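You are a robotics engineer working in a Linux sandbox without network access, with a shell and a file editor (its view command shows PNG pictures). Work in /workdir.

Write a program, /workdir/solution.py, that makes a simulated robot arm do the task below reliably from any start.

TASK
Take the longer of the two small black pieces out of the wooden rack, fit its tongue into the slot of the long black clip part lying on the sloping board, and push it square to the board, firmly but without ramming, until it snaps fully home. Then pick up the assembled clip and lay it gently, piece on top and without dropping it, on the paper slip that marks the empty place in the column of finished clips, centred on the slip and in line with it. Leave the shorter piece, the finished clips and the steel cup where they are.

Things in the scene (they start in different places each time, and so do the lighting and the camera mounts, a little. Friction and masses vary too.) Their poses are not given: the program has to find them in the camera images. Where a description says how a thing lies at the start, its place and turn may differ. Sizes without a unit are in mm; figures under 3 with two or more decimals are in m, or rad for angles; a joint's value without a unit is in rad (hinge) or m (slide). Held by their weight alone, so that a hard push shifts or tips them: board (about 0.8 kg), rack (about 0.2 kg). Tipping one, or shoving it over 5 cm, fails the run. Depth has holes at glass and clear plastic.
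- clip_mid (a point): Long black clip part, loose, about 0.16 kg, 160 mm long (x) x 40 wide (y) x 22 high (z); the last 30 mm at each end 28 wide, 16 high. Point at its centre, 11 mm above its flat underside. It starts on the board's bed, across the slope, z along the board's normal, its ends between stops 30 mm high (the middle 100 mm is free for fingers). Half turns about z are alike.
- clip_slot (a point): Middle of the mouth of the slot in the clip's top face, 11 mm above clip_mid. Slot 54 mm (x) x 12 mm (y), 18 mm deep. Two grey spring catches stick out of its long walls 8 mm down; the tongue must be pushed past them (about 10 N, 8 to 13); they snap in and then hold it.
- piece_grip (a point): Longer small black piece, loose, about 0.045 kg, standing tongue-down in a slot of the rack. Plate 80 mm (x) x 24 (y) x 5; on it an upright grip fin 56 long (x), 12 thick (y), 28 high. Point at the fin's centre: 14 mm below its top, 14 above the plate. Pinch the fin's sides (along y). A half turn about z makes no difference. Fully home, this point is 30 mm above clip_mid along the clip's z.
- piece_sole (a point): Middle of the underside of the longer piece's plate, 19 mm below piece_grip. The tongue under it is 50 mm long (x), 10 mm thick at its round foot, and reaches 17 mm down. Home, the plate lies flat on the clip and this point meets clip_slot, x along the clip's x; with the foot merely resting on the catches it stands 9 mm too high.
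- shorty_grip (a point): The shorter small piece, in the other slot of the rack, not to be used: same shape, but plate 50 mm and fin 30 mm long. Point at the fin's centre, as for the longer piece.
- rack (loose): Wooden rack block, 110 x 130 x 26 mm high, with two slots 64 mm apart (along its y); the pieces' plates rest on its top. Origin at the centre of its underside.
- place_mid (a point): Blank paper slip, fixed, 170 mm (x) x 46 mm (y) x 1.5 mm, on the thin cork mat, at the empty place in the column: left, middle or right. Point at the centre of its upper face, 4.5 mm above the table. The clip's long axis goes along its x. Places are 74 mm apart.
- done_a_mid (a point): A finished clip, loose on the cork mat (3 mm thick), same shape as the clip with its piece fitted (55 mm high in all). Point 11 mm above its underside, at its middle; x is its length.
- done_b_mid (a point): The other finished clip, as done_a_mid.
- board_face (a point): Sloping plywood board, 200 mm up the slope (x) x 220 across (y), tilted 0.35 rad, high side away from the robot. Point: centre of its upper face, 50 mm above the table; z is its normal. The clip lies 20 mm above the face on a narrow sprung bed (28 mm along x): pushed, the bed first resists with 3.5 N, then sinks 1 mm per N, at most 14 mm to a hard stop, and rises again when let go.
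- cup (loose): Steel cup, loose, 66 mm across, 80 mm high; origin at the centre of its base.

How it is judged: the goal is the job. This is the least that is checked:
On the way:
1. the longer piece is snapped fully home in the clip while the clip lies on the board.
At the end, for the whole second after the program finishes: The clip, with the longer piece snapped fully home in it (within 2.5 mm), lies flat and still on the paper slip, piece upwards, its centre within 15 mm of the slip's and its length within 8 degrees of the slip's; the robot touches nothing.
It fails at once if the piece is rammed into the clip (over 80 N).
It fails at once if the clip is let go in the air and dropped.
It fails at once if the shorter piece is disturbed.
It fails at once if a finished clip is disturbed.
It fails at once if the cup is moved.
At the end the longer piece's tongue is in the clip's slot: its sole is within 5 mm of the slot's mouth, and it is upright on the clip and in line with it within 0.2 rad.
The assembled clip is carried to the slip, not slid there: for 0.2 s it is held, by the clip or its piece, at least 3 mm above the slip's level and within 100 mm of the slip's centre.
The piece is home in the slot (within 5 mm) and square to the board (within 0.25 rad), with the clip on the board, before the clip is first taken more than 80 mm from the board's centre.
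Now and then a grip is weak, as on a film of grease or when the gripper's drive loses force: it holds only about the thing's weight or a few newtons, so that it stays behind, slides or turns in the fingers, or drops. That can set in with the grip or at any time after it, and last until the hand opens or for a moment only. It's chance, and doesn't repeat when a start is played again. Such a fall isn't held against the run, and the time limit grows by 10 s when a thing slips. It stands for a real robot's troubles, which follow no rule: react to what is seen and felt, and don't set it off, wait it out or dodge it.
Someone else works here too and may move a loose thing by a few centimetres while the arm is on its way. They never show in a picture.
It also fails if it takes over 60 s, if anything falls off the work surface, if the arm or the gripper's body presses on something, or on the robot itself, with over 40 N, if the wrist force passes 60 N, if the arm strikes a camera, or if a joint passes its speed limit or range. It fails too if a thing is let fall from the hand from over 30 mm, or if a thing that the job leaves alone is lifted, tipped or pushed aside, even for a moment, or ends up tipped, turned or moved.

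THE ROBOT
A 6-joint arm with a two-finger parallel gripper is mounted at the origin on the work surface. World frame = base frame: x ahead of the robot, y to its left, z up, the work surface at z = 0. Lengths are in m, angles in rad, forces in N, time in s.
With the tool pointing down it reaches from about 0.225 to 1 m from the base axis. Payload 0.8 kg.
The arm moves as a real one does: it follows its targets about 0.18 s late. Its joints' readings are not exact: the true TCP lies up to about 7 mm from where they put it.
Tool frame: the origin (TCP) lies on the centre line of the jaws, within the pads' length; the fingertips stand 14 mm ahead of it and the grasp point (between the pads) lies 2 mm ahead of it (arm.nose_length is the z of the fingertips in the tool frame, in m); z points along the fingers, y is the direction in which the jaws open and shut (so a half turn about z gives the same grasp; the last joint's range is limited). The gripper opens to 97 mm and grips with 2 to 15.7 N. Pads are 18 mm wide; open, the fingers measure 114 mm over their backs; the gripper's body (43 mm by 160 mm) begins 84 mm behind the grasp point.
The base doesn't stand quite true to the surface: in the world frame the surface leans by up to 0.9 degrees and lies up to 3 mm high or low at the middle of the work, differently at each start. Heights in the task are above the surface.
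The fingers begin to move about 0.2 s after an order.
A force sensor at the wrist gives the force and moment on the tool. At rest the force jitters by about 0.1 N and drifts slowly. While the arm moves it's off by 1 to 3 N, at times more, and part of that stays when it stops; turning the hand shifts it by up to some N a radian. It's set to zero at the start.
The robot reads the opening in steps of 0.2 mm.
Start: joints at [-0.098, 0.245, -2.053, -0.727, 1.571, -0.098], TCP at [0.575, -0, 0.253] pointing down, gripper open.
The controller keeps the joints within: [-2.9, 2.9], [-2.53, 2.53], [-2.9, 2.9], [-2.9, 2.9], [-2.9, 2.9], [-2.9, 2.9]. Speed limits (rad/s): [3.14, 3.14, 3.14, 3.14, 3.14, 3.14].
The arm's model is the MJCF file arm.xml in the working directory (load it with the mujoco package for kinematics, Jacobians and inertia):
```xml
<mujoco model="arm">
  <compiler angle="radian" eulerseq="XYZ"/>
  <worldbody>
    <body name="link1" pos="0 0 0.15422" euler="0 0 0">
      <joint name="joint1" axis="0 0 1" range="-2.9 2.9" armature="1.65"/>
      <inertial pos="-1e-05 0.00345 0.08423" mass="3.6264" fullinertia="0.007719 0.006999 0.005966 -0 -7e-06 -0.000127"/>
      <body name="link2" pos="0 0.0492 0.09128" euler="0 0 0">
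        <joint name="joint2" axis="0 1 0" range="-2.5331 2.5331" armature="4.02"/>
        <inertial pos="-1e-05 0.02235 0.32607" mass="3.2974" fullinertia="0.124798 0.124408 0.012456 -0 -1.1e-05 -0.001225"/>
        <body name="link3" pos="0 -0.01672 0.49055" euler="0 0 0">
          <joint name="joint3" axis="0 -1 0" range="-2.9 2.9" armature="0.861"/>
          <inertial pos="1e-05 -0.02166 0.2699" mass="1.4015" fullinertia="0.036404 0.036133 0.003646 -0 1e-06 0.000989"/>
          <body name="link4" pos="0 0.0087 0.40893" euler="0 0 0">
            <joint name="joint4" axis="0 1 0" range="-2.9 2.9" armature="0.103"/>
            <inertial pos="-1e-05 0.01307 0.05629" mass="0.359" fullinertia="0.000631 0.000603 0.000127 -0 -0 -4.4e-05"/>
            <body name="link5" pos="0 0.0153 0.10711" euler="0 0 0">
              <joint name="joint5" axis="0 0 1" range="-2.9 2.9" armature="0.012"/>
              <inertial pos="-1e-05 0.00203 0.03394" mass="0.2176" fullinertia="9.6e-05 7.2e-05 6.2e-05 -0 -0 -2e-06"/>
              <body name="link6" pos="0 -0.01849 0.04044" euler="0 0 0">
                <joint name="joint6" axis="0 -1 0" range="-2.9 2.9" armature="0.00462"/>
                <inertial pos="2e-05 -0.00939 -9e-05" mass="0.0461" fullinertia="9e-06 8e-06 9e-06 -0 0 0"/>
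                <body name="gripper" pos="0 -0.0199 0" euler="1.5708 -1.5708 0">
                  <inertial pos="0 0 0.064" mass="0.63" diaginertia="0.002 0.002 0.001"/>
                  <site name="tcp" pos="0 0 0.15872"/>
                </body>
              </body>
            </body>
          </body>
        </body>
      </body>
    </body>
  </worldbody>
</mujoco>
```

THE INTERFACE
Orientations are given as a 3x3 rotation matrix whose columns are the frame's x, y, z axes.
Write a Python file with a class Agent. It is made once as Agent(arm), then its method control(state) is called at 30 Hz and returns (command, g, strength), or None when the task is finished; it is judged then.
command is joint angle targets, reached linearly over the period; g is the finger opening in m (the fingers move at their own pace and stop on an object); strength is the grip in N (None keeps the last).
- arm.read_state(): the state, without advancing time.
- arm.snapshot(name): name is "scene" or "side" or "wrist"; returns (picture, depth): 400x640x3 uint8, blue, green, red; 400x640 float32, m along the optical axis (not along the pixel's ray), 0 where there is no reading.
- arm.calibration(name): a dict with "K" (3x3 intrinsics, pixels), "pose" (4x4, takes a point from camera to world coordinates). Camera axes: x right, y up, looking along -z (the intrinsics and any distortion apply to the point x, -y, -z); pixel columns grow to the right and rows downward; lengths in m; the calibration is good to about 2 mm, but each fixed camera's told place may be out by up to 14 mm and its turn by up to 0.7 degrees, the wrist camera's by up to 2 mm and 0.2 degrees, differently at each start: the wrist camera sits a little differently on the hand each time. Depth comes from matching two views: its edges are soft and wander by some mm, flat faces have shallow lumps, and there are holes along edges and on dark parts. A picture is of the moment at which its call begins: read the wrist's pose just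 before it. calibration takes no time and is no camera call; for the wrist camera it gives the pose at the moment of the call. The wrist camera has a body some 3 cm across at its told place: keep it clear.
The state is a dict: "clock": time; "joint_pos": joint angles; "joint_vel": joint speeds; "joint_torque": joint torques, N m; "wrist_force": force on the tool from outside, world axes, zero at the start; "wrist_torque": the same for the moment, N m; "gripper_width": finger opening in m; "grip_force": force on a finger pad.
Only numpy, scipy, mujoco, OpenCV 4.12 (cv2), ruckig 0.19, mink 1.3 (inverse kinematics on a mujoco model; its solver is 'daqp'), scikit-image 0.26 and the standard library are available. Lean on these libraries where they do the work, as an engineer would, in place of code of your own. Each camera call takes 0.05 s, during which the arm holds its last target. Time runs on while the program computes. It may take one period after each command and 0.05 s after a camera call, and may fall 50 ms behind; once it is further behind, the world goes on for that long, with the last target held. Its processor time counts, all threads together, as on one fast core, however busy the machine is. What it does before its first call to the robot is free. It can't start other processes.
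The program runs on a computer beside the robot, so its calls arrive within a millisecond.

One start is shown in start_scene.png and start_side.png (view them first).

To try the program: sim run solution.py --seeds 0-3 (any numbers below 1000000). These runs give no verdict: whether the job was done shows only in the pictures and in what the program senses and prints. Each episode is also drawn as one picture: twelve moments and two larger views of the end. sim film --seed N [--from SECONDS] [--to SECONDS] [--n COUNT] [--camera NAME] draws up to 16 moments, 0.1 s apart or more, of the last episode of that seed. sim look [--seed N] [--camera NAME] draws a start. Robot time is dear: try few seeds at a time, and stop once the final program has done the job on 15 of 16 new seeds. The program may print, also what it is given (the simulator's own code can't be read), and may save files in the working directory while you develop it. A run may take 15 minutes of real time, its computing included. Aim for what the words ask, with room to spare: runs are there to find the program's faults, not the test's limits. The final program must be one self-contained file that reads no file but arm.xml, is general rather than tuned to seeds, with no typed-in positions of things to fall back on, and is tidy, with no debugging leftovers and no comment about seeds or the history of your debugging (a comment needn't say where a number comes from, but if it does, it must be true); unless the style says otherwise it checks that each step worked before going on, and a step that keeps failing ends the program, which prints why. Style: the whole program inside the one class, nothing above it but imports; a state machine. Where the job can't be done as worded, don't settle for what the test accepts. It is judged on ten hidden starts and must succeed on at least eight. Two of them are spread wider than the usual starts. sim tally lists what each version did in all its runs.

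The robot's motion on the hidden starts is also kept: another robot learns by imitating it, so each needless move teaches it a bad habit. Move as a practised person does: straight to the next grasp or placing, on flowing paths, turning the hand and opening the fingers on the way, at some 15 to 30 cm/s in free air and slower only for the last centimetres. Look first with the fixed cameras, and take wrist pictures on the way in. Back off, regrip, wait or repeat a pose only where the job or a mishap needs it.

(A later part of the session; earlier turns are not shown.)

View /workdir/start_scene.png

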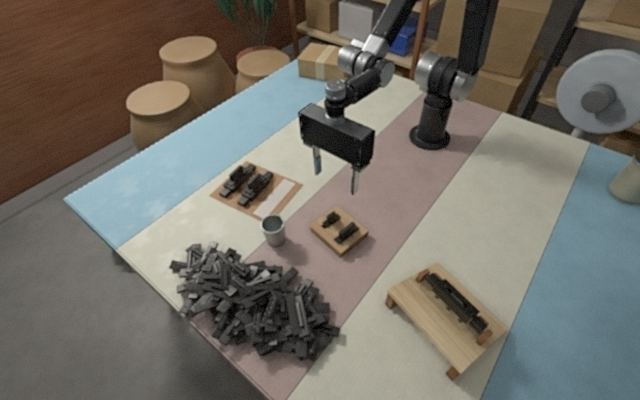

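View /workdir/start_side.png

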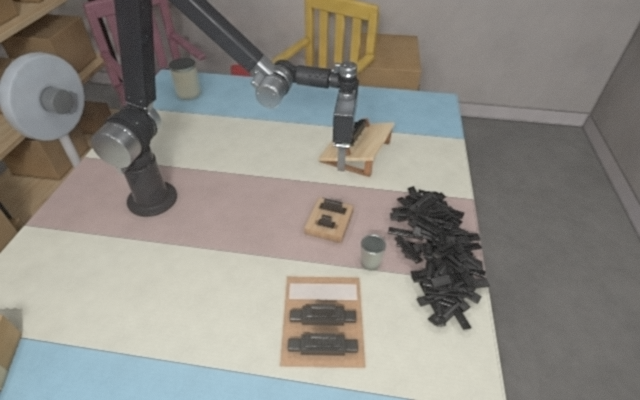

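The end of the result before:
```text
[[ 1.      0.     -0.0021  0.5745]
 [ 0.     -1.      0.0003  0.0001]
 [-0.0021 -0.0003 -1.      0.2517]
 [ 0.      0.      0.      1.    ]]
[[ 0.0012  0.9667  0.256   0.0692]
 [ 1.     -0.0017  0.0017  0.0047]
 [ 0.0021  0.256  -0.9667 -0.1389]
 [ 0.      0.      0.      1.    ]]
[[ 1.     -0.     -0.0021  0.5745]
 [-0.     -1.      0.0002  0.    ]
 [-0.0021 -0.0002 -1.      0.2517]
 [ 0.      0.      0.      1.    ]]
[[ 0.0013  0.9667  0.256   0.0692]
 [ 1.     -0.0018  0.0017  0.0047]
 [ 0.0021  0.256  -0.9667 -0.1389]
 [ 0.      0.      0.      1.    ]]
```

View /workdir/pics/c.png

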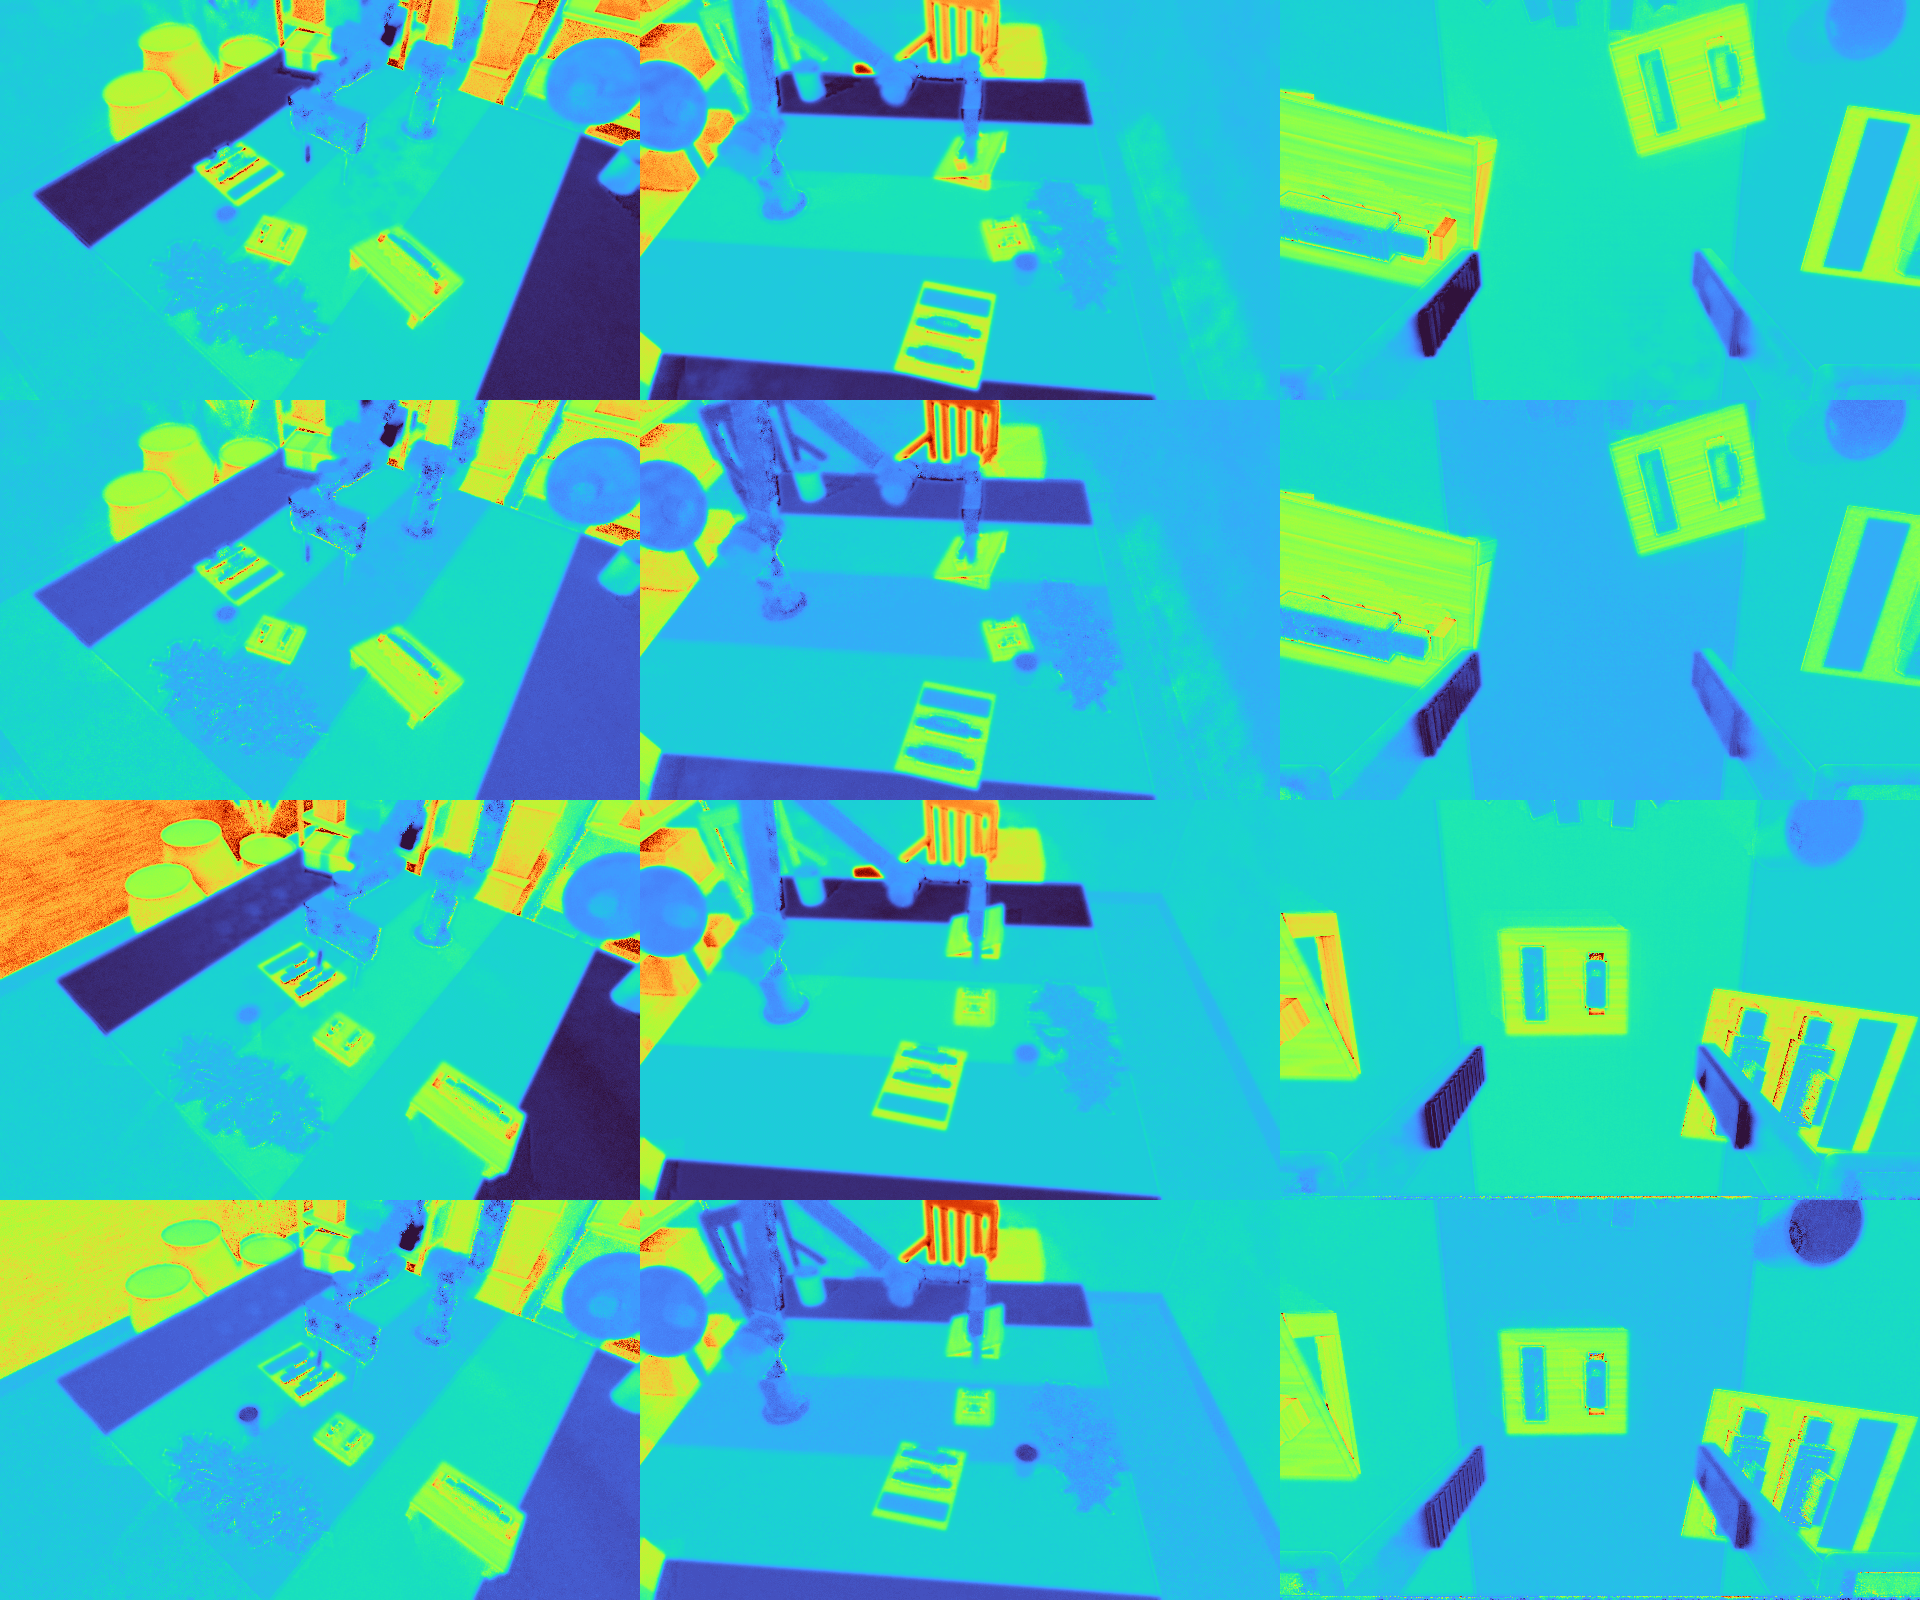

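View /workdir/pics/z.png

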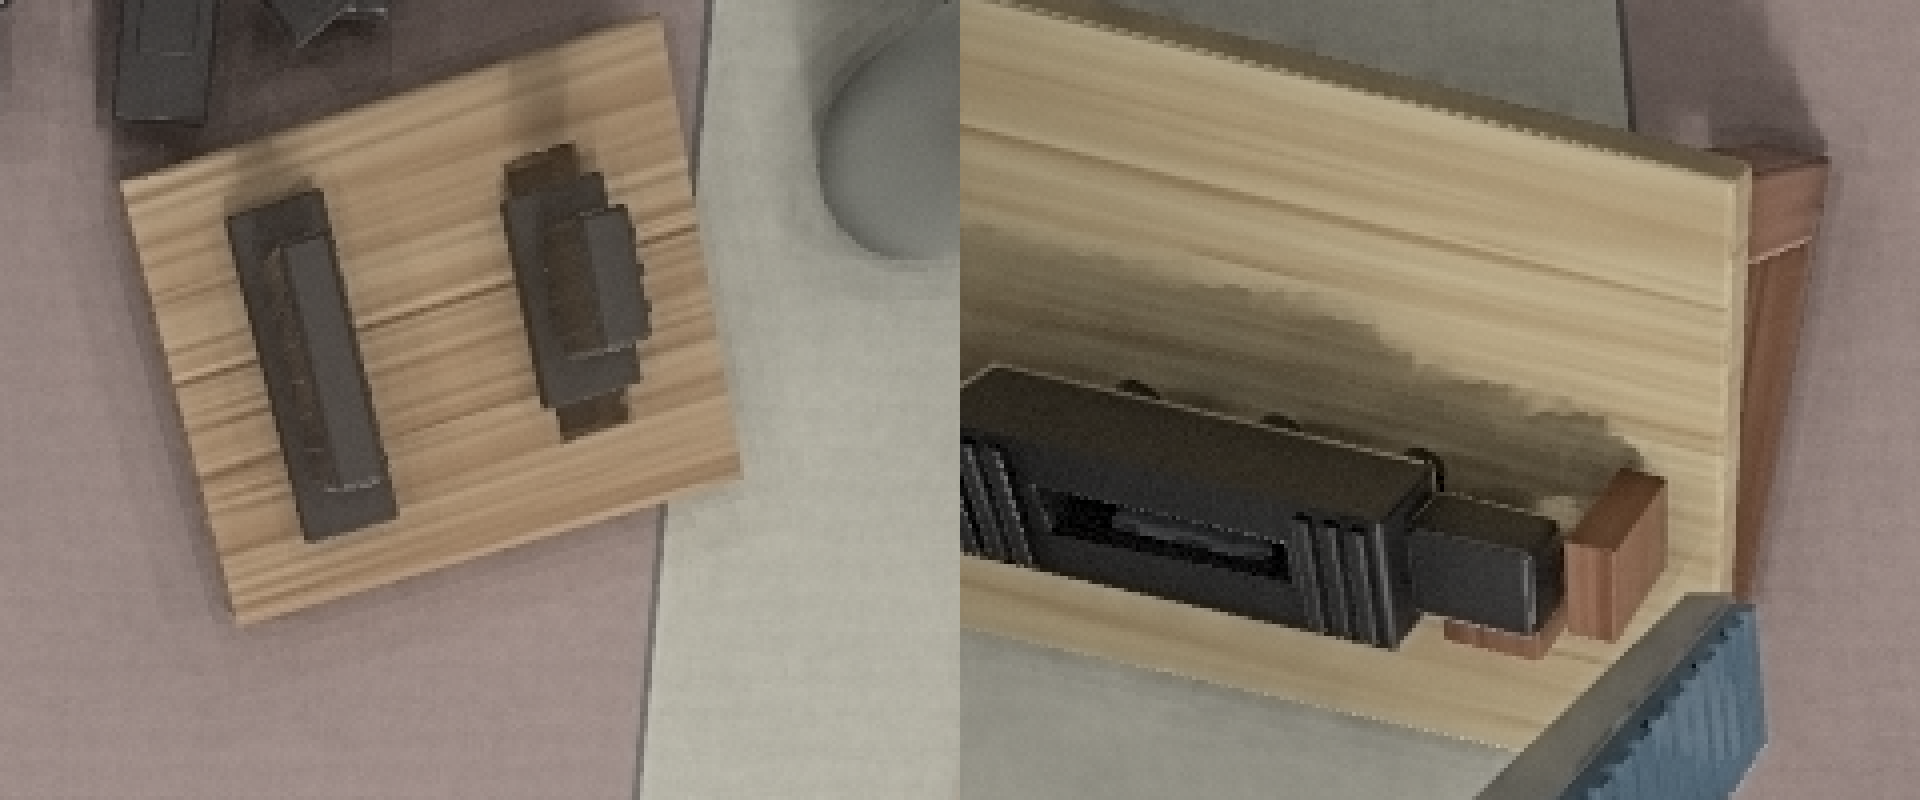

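```bash
cd /workdir; cat > coarse.py <<'E'
import numpy as np,cv2
from scipy.spatial.transform import Rotation as Rot
def cloud(p,z,c,step=1):
    K=c['K'];T=c['pose'];v,u=np.mgrid[:400:step,:640:step];z=z[::step,::step]
    P=np.stack([(u-K[0,2])/K[0,0]*z,-(v-K[1,2])/K[1,1]*z,-z],-1)
    return P@T[:3,:3].T+T[:3,3]
def plane(P,tols,c=np.zeros(3)):
    A=np.c_[P[:,:2],np.ones(len(P))]
    for t in tols:
        k=abs(A@c-P[:,2])<t;c=np.linalg.lstsq(A[k],P[k,2],rcond=None)[0]
    return c
def blobs(P,cell=.008):
    ij=((P[:,:2]-P[:,:2].min(0))/cell).astype(int);g=np.zeros(ij.max(0)+1,'u1');g[ij[:,0],ij[:,1]]=1
    n,l=cv2.connectedComponents(g);l=l[ij[:,0],ij[:,1]]
    return sorted([np.flatnonzero(l==i) for i in range(1,n)],key=len,reverse=True)
def view(p,z,c):
    P=cloud(p,z,c);f=cv2.blur(p,(2,2)).astype('f4');s=f.sum(-1)+20
    wood=((f[...,2]-f[...,0])/s>.11)&((f[...,1]-f[...,0])/s>.035)
    ok=(z>0)&(P[...,0]>.2)&(P[...,0]<.95)&(abs(P[...,1])<.65)&(abs(P[...,2])<.16)
    c=plane(P[ok][::7],(.03,.012,.006));h=P[...,2]-P[...,:2]@c[:2]-c[2]
    return P,h,ok,wood,s/3,c
def survey(d):
    P,h,ok,wood,g,c=view(*d['scene']);out={}
    Q=np.dstack([P[...,:2],h]);W=Q[ok&wood&(h>.014)]
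    for b in blobs(W)[:4]:
        B=W[b];r=cv2.minAreaRect(B[:,:2].astype('f4'))
        if len(B)<150: continue
        if max(r[1])>.18 and 'board' not in out:
            A=np.c_[B[:,:2],np.ones(len(B))];c0=np.linalg.lstsq(A,B[:,2],rcond=None)[0];cc=plane(B,(.02,.01,.006,.004),c0)
            yaw=np.arctan2(cc[1],cc[0]);R=Rot.from_euler('ZY',[yaw,-.35]).as_matrix()
            F=B[abs(A@cc-B[:,2])<.004]@R;lo,hi=np.percentile(F,[1,99],axis=0);m=R@((lo+hi)/2)
            L=(Q[ok&~wood]-m)@R;L=L[(abs(L[:,0])<.08)&(abs(L[:,1])<.1)&(L[:,2]>.035)&(L[:,2]<.05)]
            out['board']=(m,yaw,np.arctan(np.hypot(*cc[:2])),hi-lo,np.median(L,0))
        elif .09<min(r[1]) and max(r[1])<.16: out['rack']=r
    P,h,ok,wood,g,c=view(*d['side'])
    m=(ok&wood&(h<.012)).astype('u1')
    cs,hi=cv2.findContours(cv2.morphologyEx(m,cv2.MORPH_CLOSE,np.ones((3,3))),cv2.RETR_EXTERNAL,cv2.CHAIN_APPROX_NONE)
    hull=np.zeros_like(m);cv2.fillConvexPoly(hull,cv2.convexHull(max(cs,key=cv2.contourArea)),1)
    w=(hull>0)&~wood&ok&(h<.012)&(g>np.median(g[(hull>0)&wood]))
    n,l,st,_=cv2.connectedComponentsWithStats(cv2.morphologyEx(w.astype('u1'),cv2.MORPH_OPEN,np.ones((3,3))));i=1+st[1:,4].argmax()
    out['slip']=cv2.minAreaRect(P[l==i][:,:2].astype('f4'))
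    return out
if __name__=='__main__':
    import pickle,glob
    np.set_printoptions(precision=4,suppress=True)
    for f in sorted(glob.glob('data/start_*.pkl')):
        d=pickle.load(open(f,'rb'));o=survey(d)
        print(o['board']);print('   ',[np.r_[o[k][0],o[k][1],o[k][2]] for k in('rack','slip')],[view(*d[n])[-1] for n in ('scene','side','wrist')])
E
python coarse.py
```

```text
Traceback (most recent call last):
  File "/workdir/coarse.py", line 47, in <module>
    d=pickle.load(open(f,'rb'));o=survey(d)
                                  ~~~~~~^^^
  File "/workdir/coarse.py", line 40, in survey
    n,l,st,_=cv2.connectedComponentsWithStats(cv2.morphologyEx(w.astype('u1'),cv2.MORPH_OPEN,np.ones((3,3))));i=1+st[1:,4].argmax()
                                                                                                                  ~~~~~~~~~~~~~~~^^
ValueError: attempt to get argmax of an empty sequence
```

```bash
cd /workdir; cat > t.py <<'E'
from coarse import *
import pickle,glob
ims=[]
for f in sorted(glob.glob('data/start_*.pkl')):
    d=pickle.load(open(f,'rb'));P,h,ok,wood,g,c=view(*d['side']);print(c)
    im=d['side'][0].copy();im[ok&wood]=(0,255,0);im[ok&wood&(h<.012)]=(0,0,255);im[~ok]//=2;ims.append(im)
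cv2.imwrite('pics/t.png',np.vstack([np.hstack(ims[:3]),np.hstack(ims[3:6])]))
E
python t.py
```

View /workdir/pics/t.png

```text
[ 0.01765635 -0.00722358 -0.02070547]
[-0.01770749 -0.00284159  0.00278986]
[-0.01099188  0.01350134  0.00294235]
[ 0.01170309  0.01525714 -0.00734449]
[0.00211309 0.01920289 0.00384764]
[-0.01476791  0.00361006  0.00897856]
```

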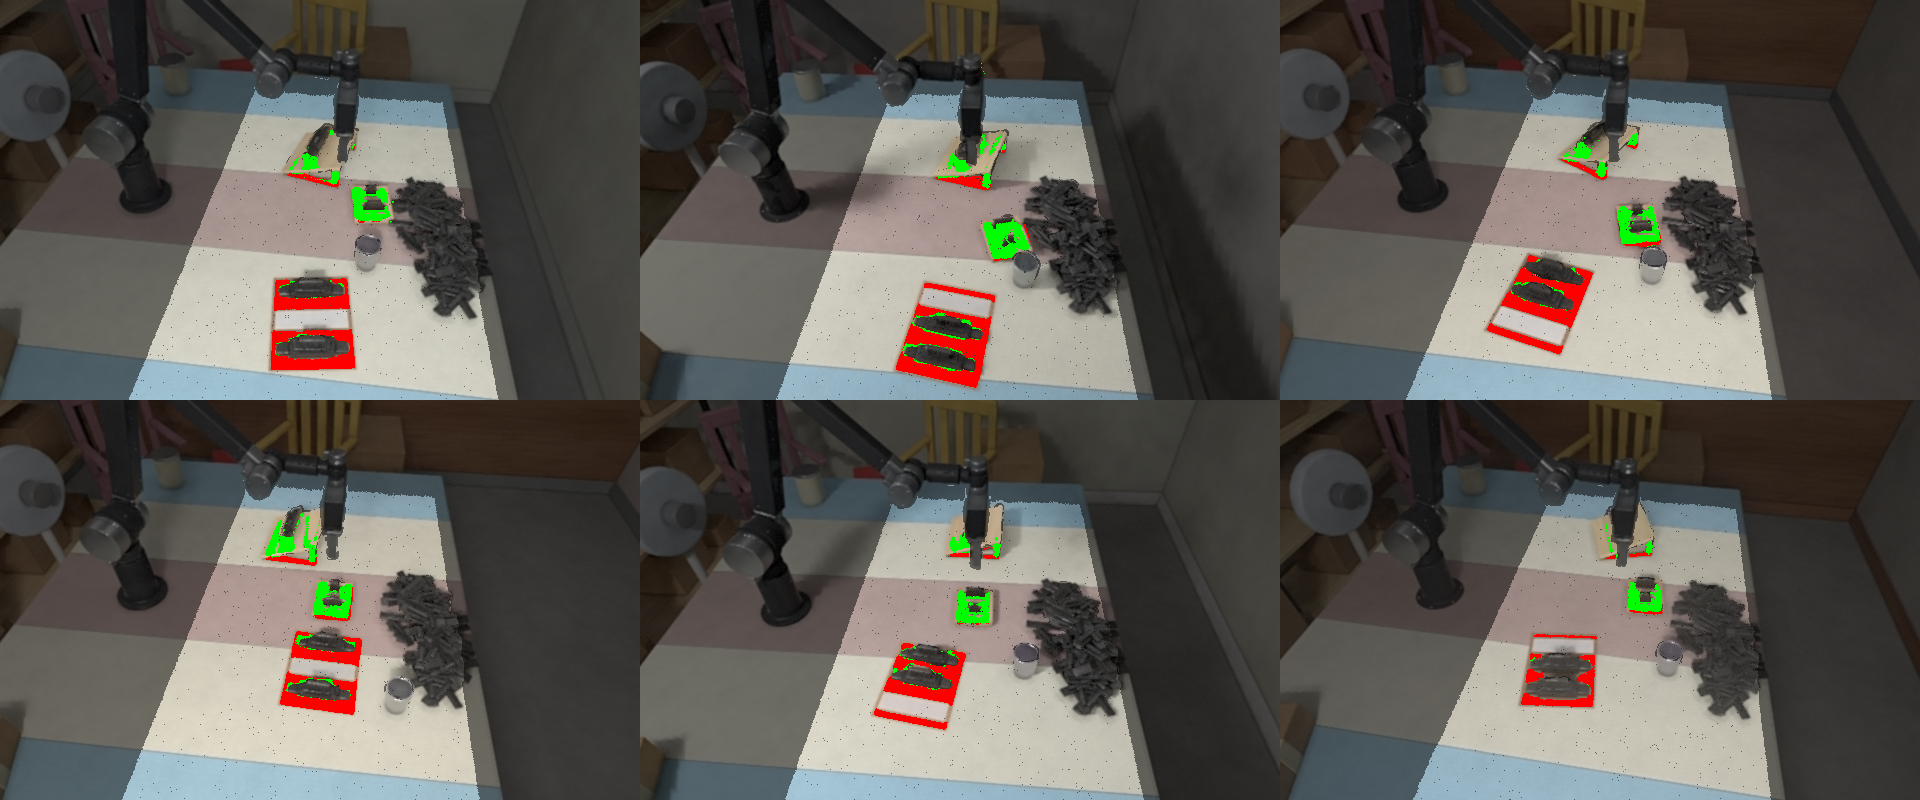

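```bash
cd /workdir; python - <<'E'
s=open('coarse.py').read()
s=s.replace('/s>.11)&((f[...,1]-f[...,0])/s>.035)','/s>.085)&((f[...,1]-f[...,0])/s>.03)')
s=s.replace("cs,hi=cv2.findContours(cv2.morphologyEx(m,cv2.MORPH_CLOSE,np.ones((3,3)))","cs,hi=cv2.findContours(cv2.morphologyEx(m,cv2.MORPH_CLOSE,np.ones((9,9)))")
open('coarse.py','w').write(s)
E
python coarse.py
cat > explore.py <<'E'
import numpy as np,pickle,time,mujoco,mink,ruckig,cv2
from scipy.spatial.transform import Rotation as Rot
exec(open('coarse.py').read().split("if __name__")[0])
class G:
    def __init__(s,p,v,a,j):
        n=len(p);s.o=ruckig.Ruckig(n,1/30);s.i=ruckig.InputParameter(n);s.u=ruckig.OutputParameter(n)
        s.i.current_position=list(p);s.i.target_position=list(p);s.i.max_velocity=v;s.i.max_acceleration=a;s.i.max_jerk=j;s.done=True
    def step(s):
        s.done=s.o.update(s.i,s.u)==ruckig.Result.Finished;s.u.pass_to_input(s.i);return np.array(s.u.new_position)
class Agent:
    def __init__(s,arm):
        s.arm=arm;s.m=mujoco.MjModel.from_xml_path('arm.xml');s.c=mink.Configuration(s.m);s.t=mink.FrameTask('tcp','site',1,.3)
        s.gen=s.run();s.log=[];s.pics=[];s.g=.097;s.A=None
    def R(s,a): return (Rot.from_rotvec([a[4],a[5],0])*Rot.from_euler('z',a[3])).as_matrix()@np.diag([1,-1,-1.])
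    def snap(s,tag):
        st=s.arm.read_state();c=s.arm.calibration('wrist');p,z=s.arm.snapshot('wrist');s.pics.append((tag,st,p,z,c));return p,z,c
    def go(s,a=None,l=None,tag=None,wait=8):
        if a is not None:s.A.i.target_position=list(a)
        if l is not None:s.L.i.target_position=[l]
        k=0
        while True:
            yield;k+=1
            if tag and k%8==0:s.snap(tag)
            if s.A.done and s.L.done:break
        for _ in range(wait):yield
    def run(s):
        d={}
        for n in ('scene','side','wrist'):
            c=s.arm.calibration(n);p,z=s.arm.snapshot(n);d[n]=(p,z,c)
        s.d=d;o=survey(d)
        s.c.update(s.st['joint_pos']);p0=s.c.get_transform_frame_to_world('tcp','site').translation()
        s.A=G([*p0,0,0,0],[.25,.25,.25,1.4,.6,.6],[.7,.7,.7,3,2,2],[4,4,4,20,15,15]);s.L=G([0],[.25],[.8],[5])
        def fin(im,xy):
            P,h,ok,wood,g,c=view(*im);near=ok&(np.linalg.norm(P[...,:2]-xy,axis=-1)<.075)
            top=np.median(P[near&wood&(h>.018)&(h<.034)][:,2]);F=P[near&(abs(P[...,2]-top-.033)<.006)];F=F[blobs(F,.004)[0]]
            m=F.mean(0);e=np.linalg.svd(F[:,:2]-m[:2],full_matrices=False)[2][0];print('fin',m,top,np.arctan(e[1]/e[0]))
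            return np.array([m[0],m[1],top+.021,np.arctan(e[1]/e[0]),0,0])
        a=fin(d['wrist'],o['rack'][0]);s.g=.045
        yield from s.go(a,.06,'rack');a=fin(s.snap('rack_still'),o['rack'][0])
        yield from s.go(a,.03,'rack');s.snap('rack_still')
        yield from s.go(a,0);s.snap('pregrasp');s.g=0
        for _ in range(25):yield
        s.snap('grasp')
        yield from s.go(None,.12,'lift')
        m,yaw,_,_,cl=o['board'];R=Rot.from_euler('ZY',[yaw,-.35]).as_matrix()
        b=np.r_[m+R@[cl[0],0,.063],yaw+np.pi/2,.35*np.sin(yaw),-.35*np.cos(yaw)]
        yield from s.go(b,.08,'board');s.snap('board_still')
        yield from s.go(b,.04);s.snap('board_still')
        yield from s.go(b,.10,wait=0)
        r=o['slip'];sy=np.radians(r[2]+(90 if r[1][0]<r[1][1] else 0));sy=(sy+np.pi/2)%np.pi-np.pi/2
        yield from s.go([*r[0],.06,sy,0,0],.1,'slip')
        yield from s.go(None,.04);s.snap('slip_still')
    def control(s,st):
        s.st=st
        try:next(s.gen)
        except StopIteration:
            pickle.dump((s.d,s.log,s.pics),open('data/ex_%d.pkl'%time.time_ns(),'wb'));return None
        a=s.A.step();l=s.L.step()[0];R=s.R(a);p=a[:3]-l*R[:,2]
        s.t.set_target(mink.SE3.from_rotation_and_translation(mink.SO3.from_matrix(R),p))
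        for _ in range(3):s.c.integrate_inplace(mink.solve_ik(s.c,[s.t],1.,'daqp',1e-9),1.)
        s.log.append((st,s.arm.read_state()['clock'],s.c.q.copy(),p,R,s.g))
        return s.c.q.copy(),s.g,15.7
E
sim run explore.py --seeds 0-1; ls pics data
```

```text
(array([0.5059, 0.2433, 0.0508]), np.float64(-0.23009506347250142), np.float64(0.3333526477915526), array([0.1903, 0.2082, 0.0075]), array([0.0079, 0.0016, 0.0413]))
    [array([0.6733, 0.0425, 0.1275, 0.1413, 6.1824]), array([ 0.5509, -0.345 ,  0.1779,  0.0564,  7.3793])] [array([ 0.018 ,  0.0007, -0.0168]), array([ 0.0177, -0.0072, -0.0207]), array([ 0.0054,  0.003 , -0.0063])]
(array([0.5634, 0.2366, 0.0504]), np.float64(-0.24304896256930764), np.float64(0.34308565324497803), array([0.1922, 0.2103, 0.0069]), array([ 0.0027, -0.0019,  0.041 ]))
    [array([ 0.5452, -0.4023,  0.1114,  0.1556, 82.1978]), array([ 0.5551, -0.3028,  0.0535,  0.1742, 81.7085])] [array([-0.01  ,  0.0053, -0.0051]), array([-0.0177, -0.0028,  0.0028]), array([-0.0215, -0.0035,  0.0081])]
(array([0.5069, 0.2782, 0.0507]), np.float64(-0.49310117155971583), np.float64(0.3468455451948012), array([0.1884, 0.2062, 0.0068]), array([0.0035, 0.0009, 0.0404]))
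    [array([ 0.6459, -0.0498,  0.1183,  0.1343, 11.0957]), array([ 0.4123, -0.3835,  0.0525,  0.1829, 79.085 ])] [array([-0.008,  0.017,  0.02 ]), array([-0.011 ,  0.0135,  0.0029]), array([-0.0104,  0.0086,  0.0041])]
(array([0.4357, 0.3083, 0.0539]), np.float64(-0.0825449436815693), np.float64(0.3207065231575954), array([0.1757, 0.2075, 0.0086]), array([-0.0036,  0.0018,  0.0398]))
    [array([ 0.5763,  0.0349,  0.1374,  0.1233, 89.3595]), array([ 0.5895, -0.2095,  0.0541,  0.174 , 87.412 ])] [array([ 0.0026,  0.0214, -0.0121]), array([ 0.0117,  0.0153, -0.0073]), array([-0.0053,  0.0055,  0.0007])]
(array([0.5583, 0.3807, 0.0511]), np.float64(-0.012932756504477486), np.float64(0.33366165190263125), array([0.1929, 0.2098, 0.0079]), array([0.0029, 0.008 , 0.0398]))
    [array([ 0.5734,  0.0306,  0.1333,  0.1181, 89.6804]), array([ 0.4366, -0.3074,  0.0512,  0.1758, 81.7016])] [array([-0.0052,  0.008 ,  0.0077]), array([0.0021, 0.0192, 0.0038]), array([-0.0103,  0.0099,  0.0015])]
(array([0.526 , 0.3725, 0.0511]), np.float64(0.2877707527254883), np.float64(0.34527927791591934), array([0.1911, 0.2088, 0.007 ]), array([ 0.0057, -0.0015,  0.0401]))
    [array([0.6325, 0.0766, 0.1204, 0.1387, 5.8136]), array([ 0.4226, -0.153 ,  0.1841,  0.0586,  7.209 ])] [array([-0.0149, -0.0022,  0.0192]), array([-0.0148,  0.0036,  0.009 ]), array([-0.0198, -0.0041,  0.0082])]
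seed 0: stopped at 15.85 s: the program stopped with an error, or used up its computing time (15.85 s)
  peaks (forces smoothed over 0.04 s; joint_speed as a share of its limit): {'wrist_N': 4.68, 'joint_speed': 0.2}
  printed:
    Traceback (most recent call last):
      File "/workdir/explore.py", line 55, in control
        try:next(s.gen)
            ~~~~^^^^^^^
    StopIteration
    
    During handling of the above exception, another exception occurred:
    
    Traceback (most recent call last):
      File "/workdir/explore.py", line 57, in control
        pickle.dump((s.d,s.log,s.pics),open('data/ex_%d.pkl'%time.time_ns(),'wb'));return None
        ~~~~~~~~~~~^^^^^^^^^^^^^^^^^^^^^^^^^^^^^^^^^^^^^^^^^^^^^^^^^^^^^^^^^^^^^^^
    OSError: [Errno 27] File too large
    fin [ 0.6559814  -0.08397075  0.05428725] 0.02234586645729489 0.20314503646013393
    fin [ 0.65686099 -0.08456819  0.05717907] 0.024862145071890995 0.21751663364907298
seed 1: stopped at 0.15 s: the program stopped with an error, or used up its computing time (0.15 s)
  peaks (forces smoothed over 0.04 s; joint_speed as a share of its limit): {'wrist_N': 0.02, 'joint_speed': 0.0}
  printed:
    Traceback (most recent call last):
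      File "/workdir/explore.py", line 55, in control
        try:next(s.gen)
            ~~~~^^^^^^^
      File "/workdir/explore.py", line 38, in run
        a=fin(d['wrist'],o['rack'][0]);s.g=.045
      File "/workdir/explore.py", line 35, in fin
        top=np.median(P[near&wood&(h>.018)&(h<.034)][:,2]);F=P[near&(abs(P[...,2]-top-.033)<.006)];F=F[blobs(F,.004)[0]]
                                                                                                       ~~~~~^^^^^^^^
      File "<string>", line 13, in blobs
    ValueError: zero-size array to reduction operation minimum which has no identity
seed 0 drawn, picture: /workdir/pics/film_8_0.png
2 run
data:
ex_1799213840191759658.pkl
start_1799213622837152275.pkl
start_1799213622853348899.pkl
start_1799213622867849091.pkl
start_1799213622887194049.pkl
start_1799213624676498196.pkl
start_1799213624772670679.pkl

pics:
all_scene.png
all_side.png
all_wrist.png
c.png
film_8_0.png
h.png
t.png
z.png
```

```bash
cd /workdir; ls -la data | head -4; rm data/ex_*; python - <<'E'
s=open('coarse.py').read()
s=s.replace("elif .09<min(r[1]) and max(r[1])<.16:","elif .09<min(r[1]) and max(r[1])<.16 and 'rack' not in out:")
open('coarse.py','w').write(s)
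s=open('explore.py').read()
s=s.replace("pickle.dump((s.d,s.log,s.pics),open('data/ex_%d.pkl'%time.time_ns(),'wb'));return None","""import os;D='data/ex_%d'%time.time_ns();os.mkdir(D);pickle.dump((s.d,s.log),open(D+'/log.pkl','wb'))
            for i,p in enumerate(s.pics):pickle.dump(p,open(D+'/p%02d.pkl'%i,'wb'))
            print(D);return None""")
open('explore.py','w').write(s)
E
sim run explore.py --seeds 1,4 || sim run explore.py --seeds 1-2
```

View /workdir/pics/film_8_0.png

```text
total 97056
drwxr-xr-x 2 agent agent     4096 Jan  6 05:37 .
drwxr-xr-x 4 agent agent     4096 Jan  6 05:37 ..
-rw-r--r-- 1 agent agent 67108864 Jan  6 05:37 ex_1799213840191759658.pkl
seed 1: ran (16.32 s, 0.06 s of it while the program computed)
  peaks (forces smoothed over 0.04 s; joint_speed as a share of its limit): {'wrist_N': 5.29, 'joint_speed': 0.19}
  printed:
    fin [ 0.65820379 -0.06112408  0.051396  ] 0.019069188558408168 0.2835508246677026
    fin [ 0.66061691 -0.06142952  0.05353738] 0.020711871196143317 0.29020842928215196
    data/ex_1799213871147071935
seed 4: ran (16.36 s, 0.06 s of it while the program computed)
  peaks (forces smoothed over 0.04 s; joint_speed as a share of its limit): {'wrist_N': 7.19, 'joint_speed': 0.32}
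  printed:
    fin [0.63199324 0.10611023 0.05287103] 0.020759084524645255 0.09151475259681824
    fin [0.63504648 0.10610048 0.05512551] 0.022562833242708927 0.10589560368144992
    data/ex_1799213871564391567
seed 1 drawn, picture: /workdir/pics/film_10_1.png
seed 4 drawn, picture: /workdir/pics/film_10_4.png
2 run
```

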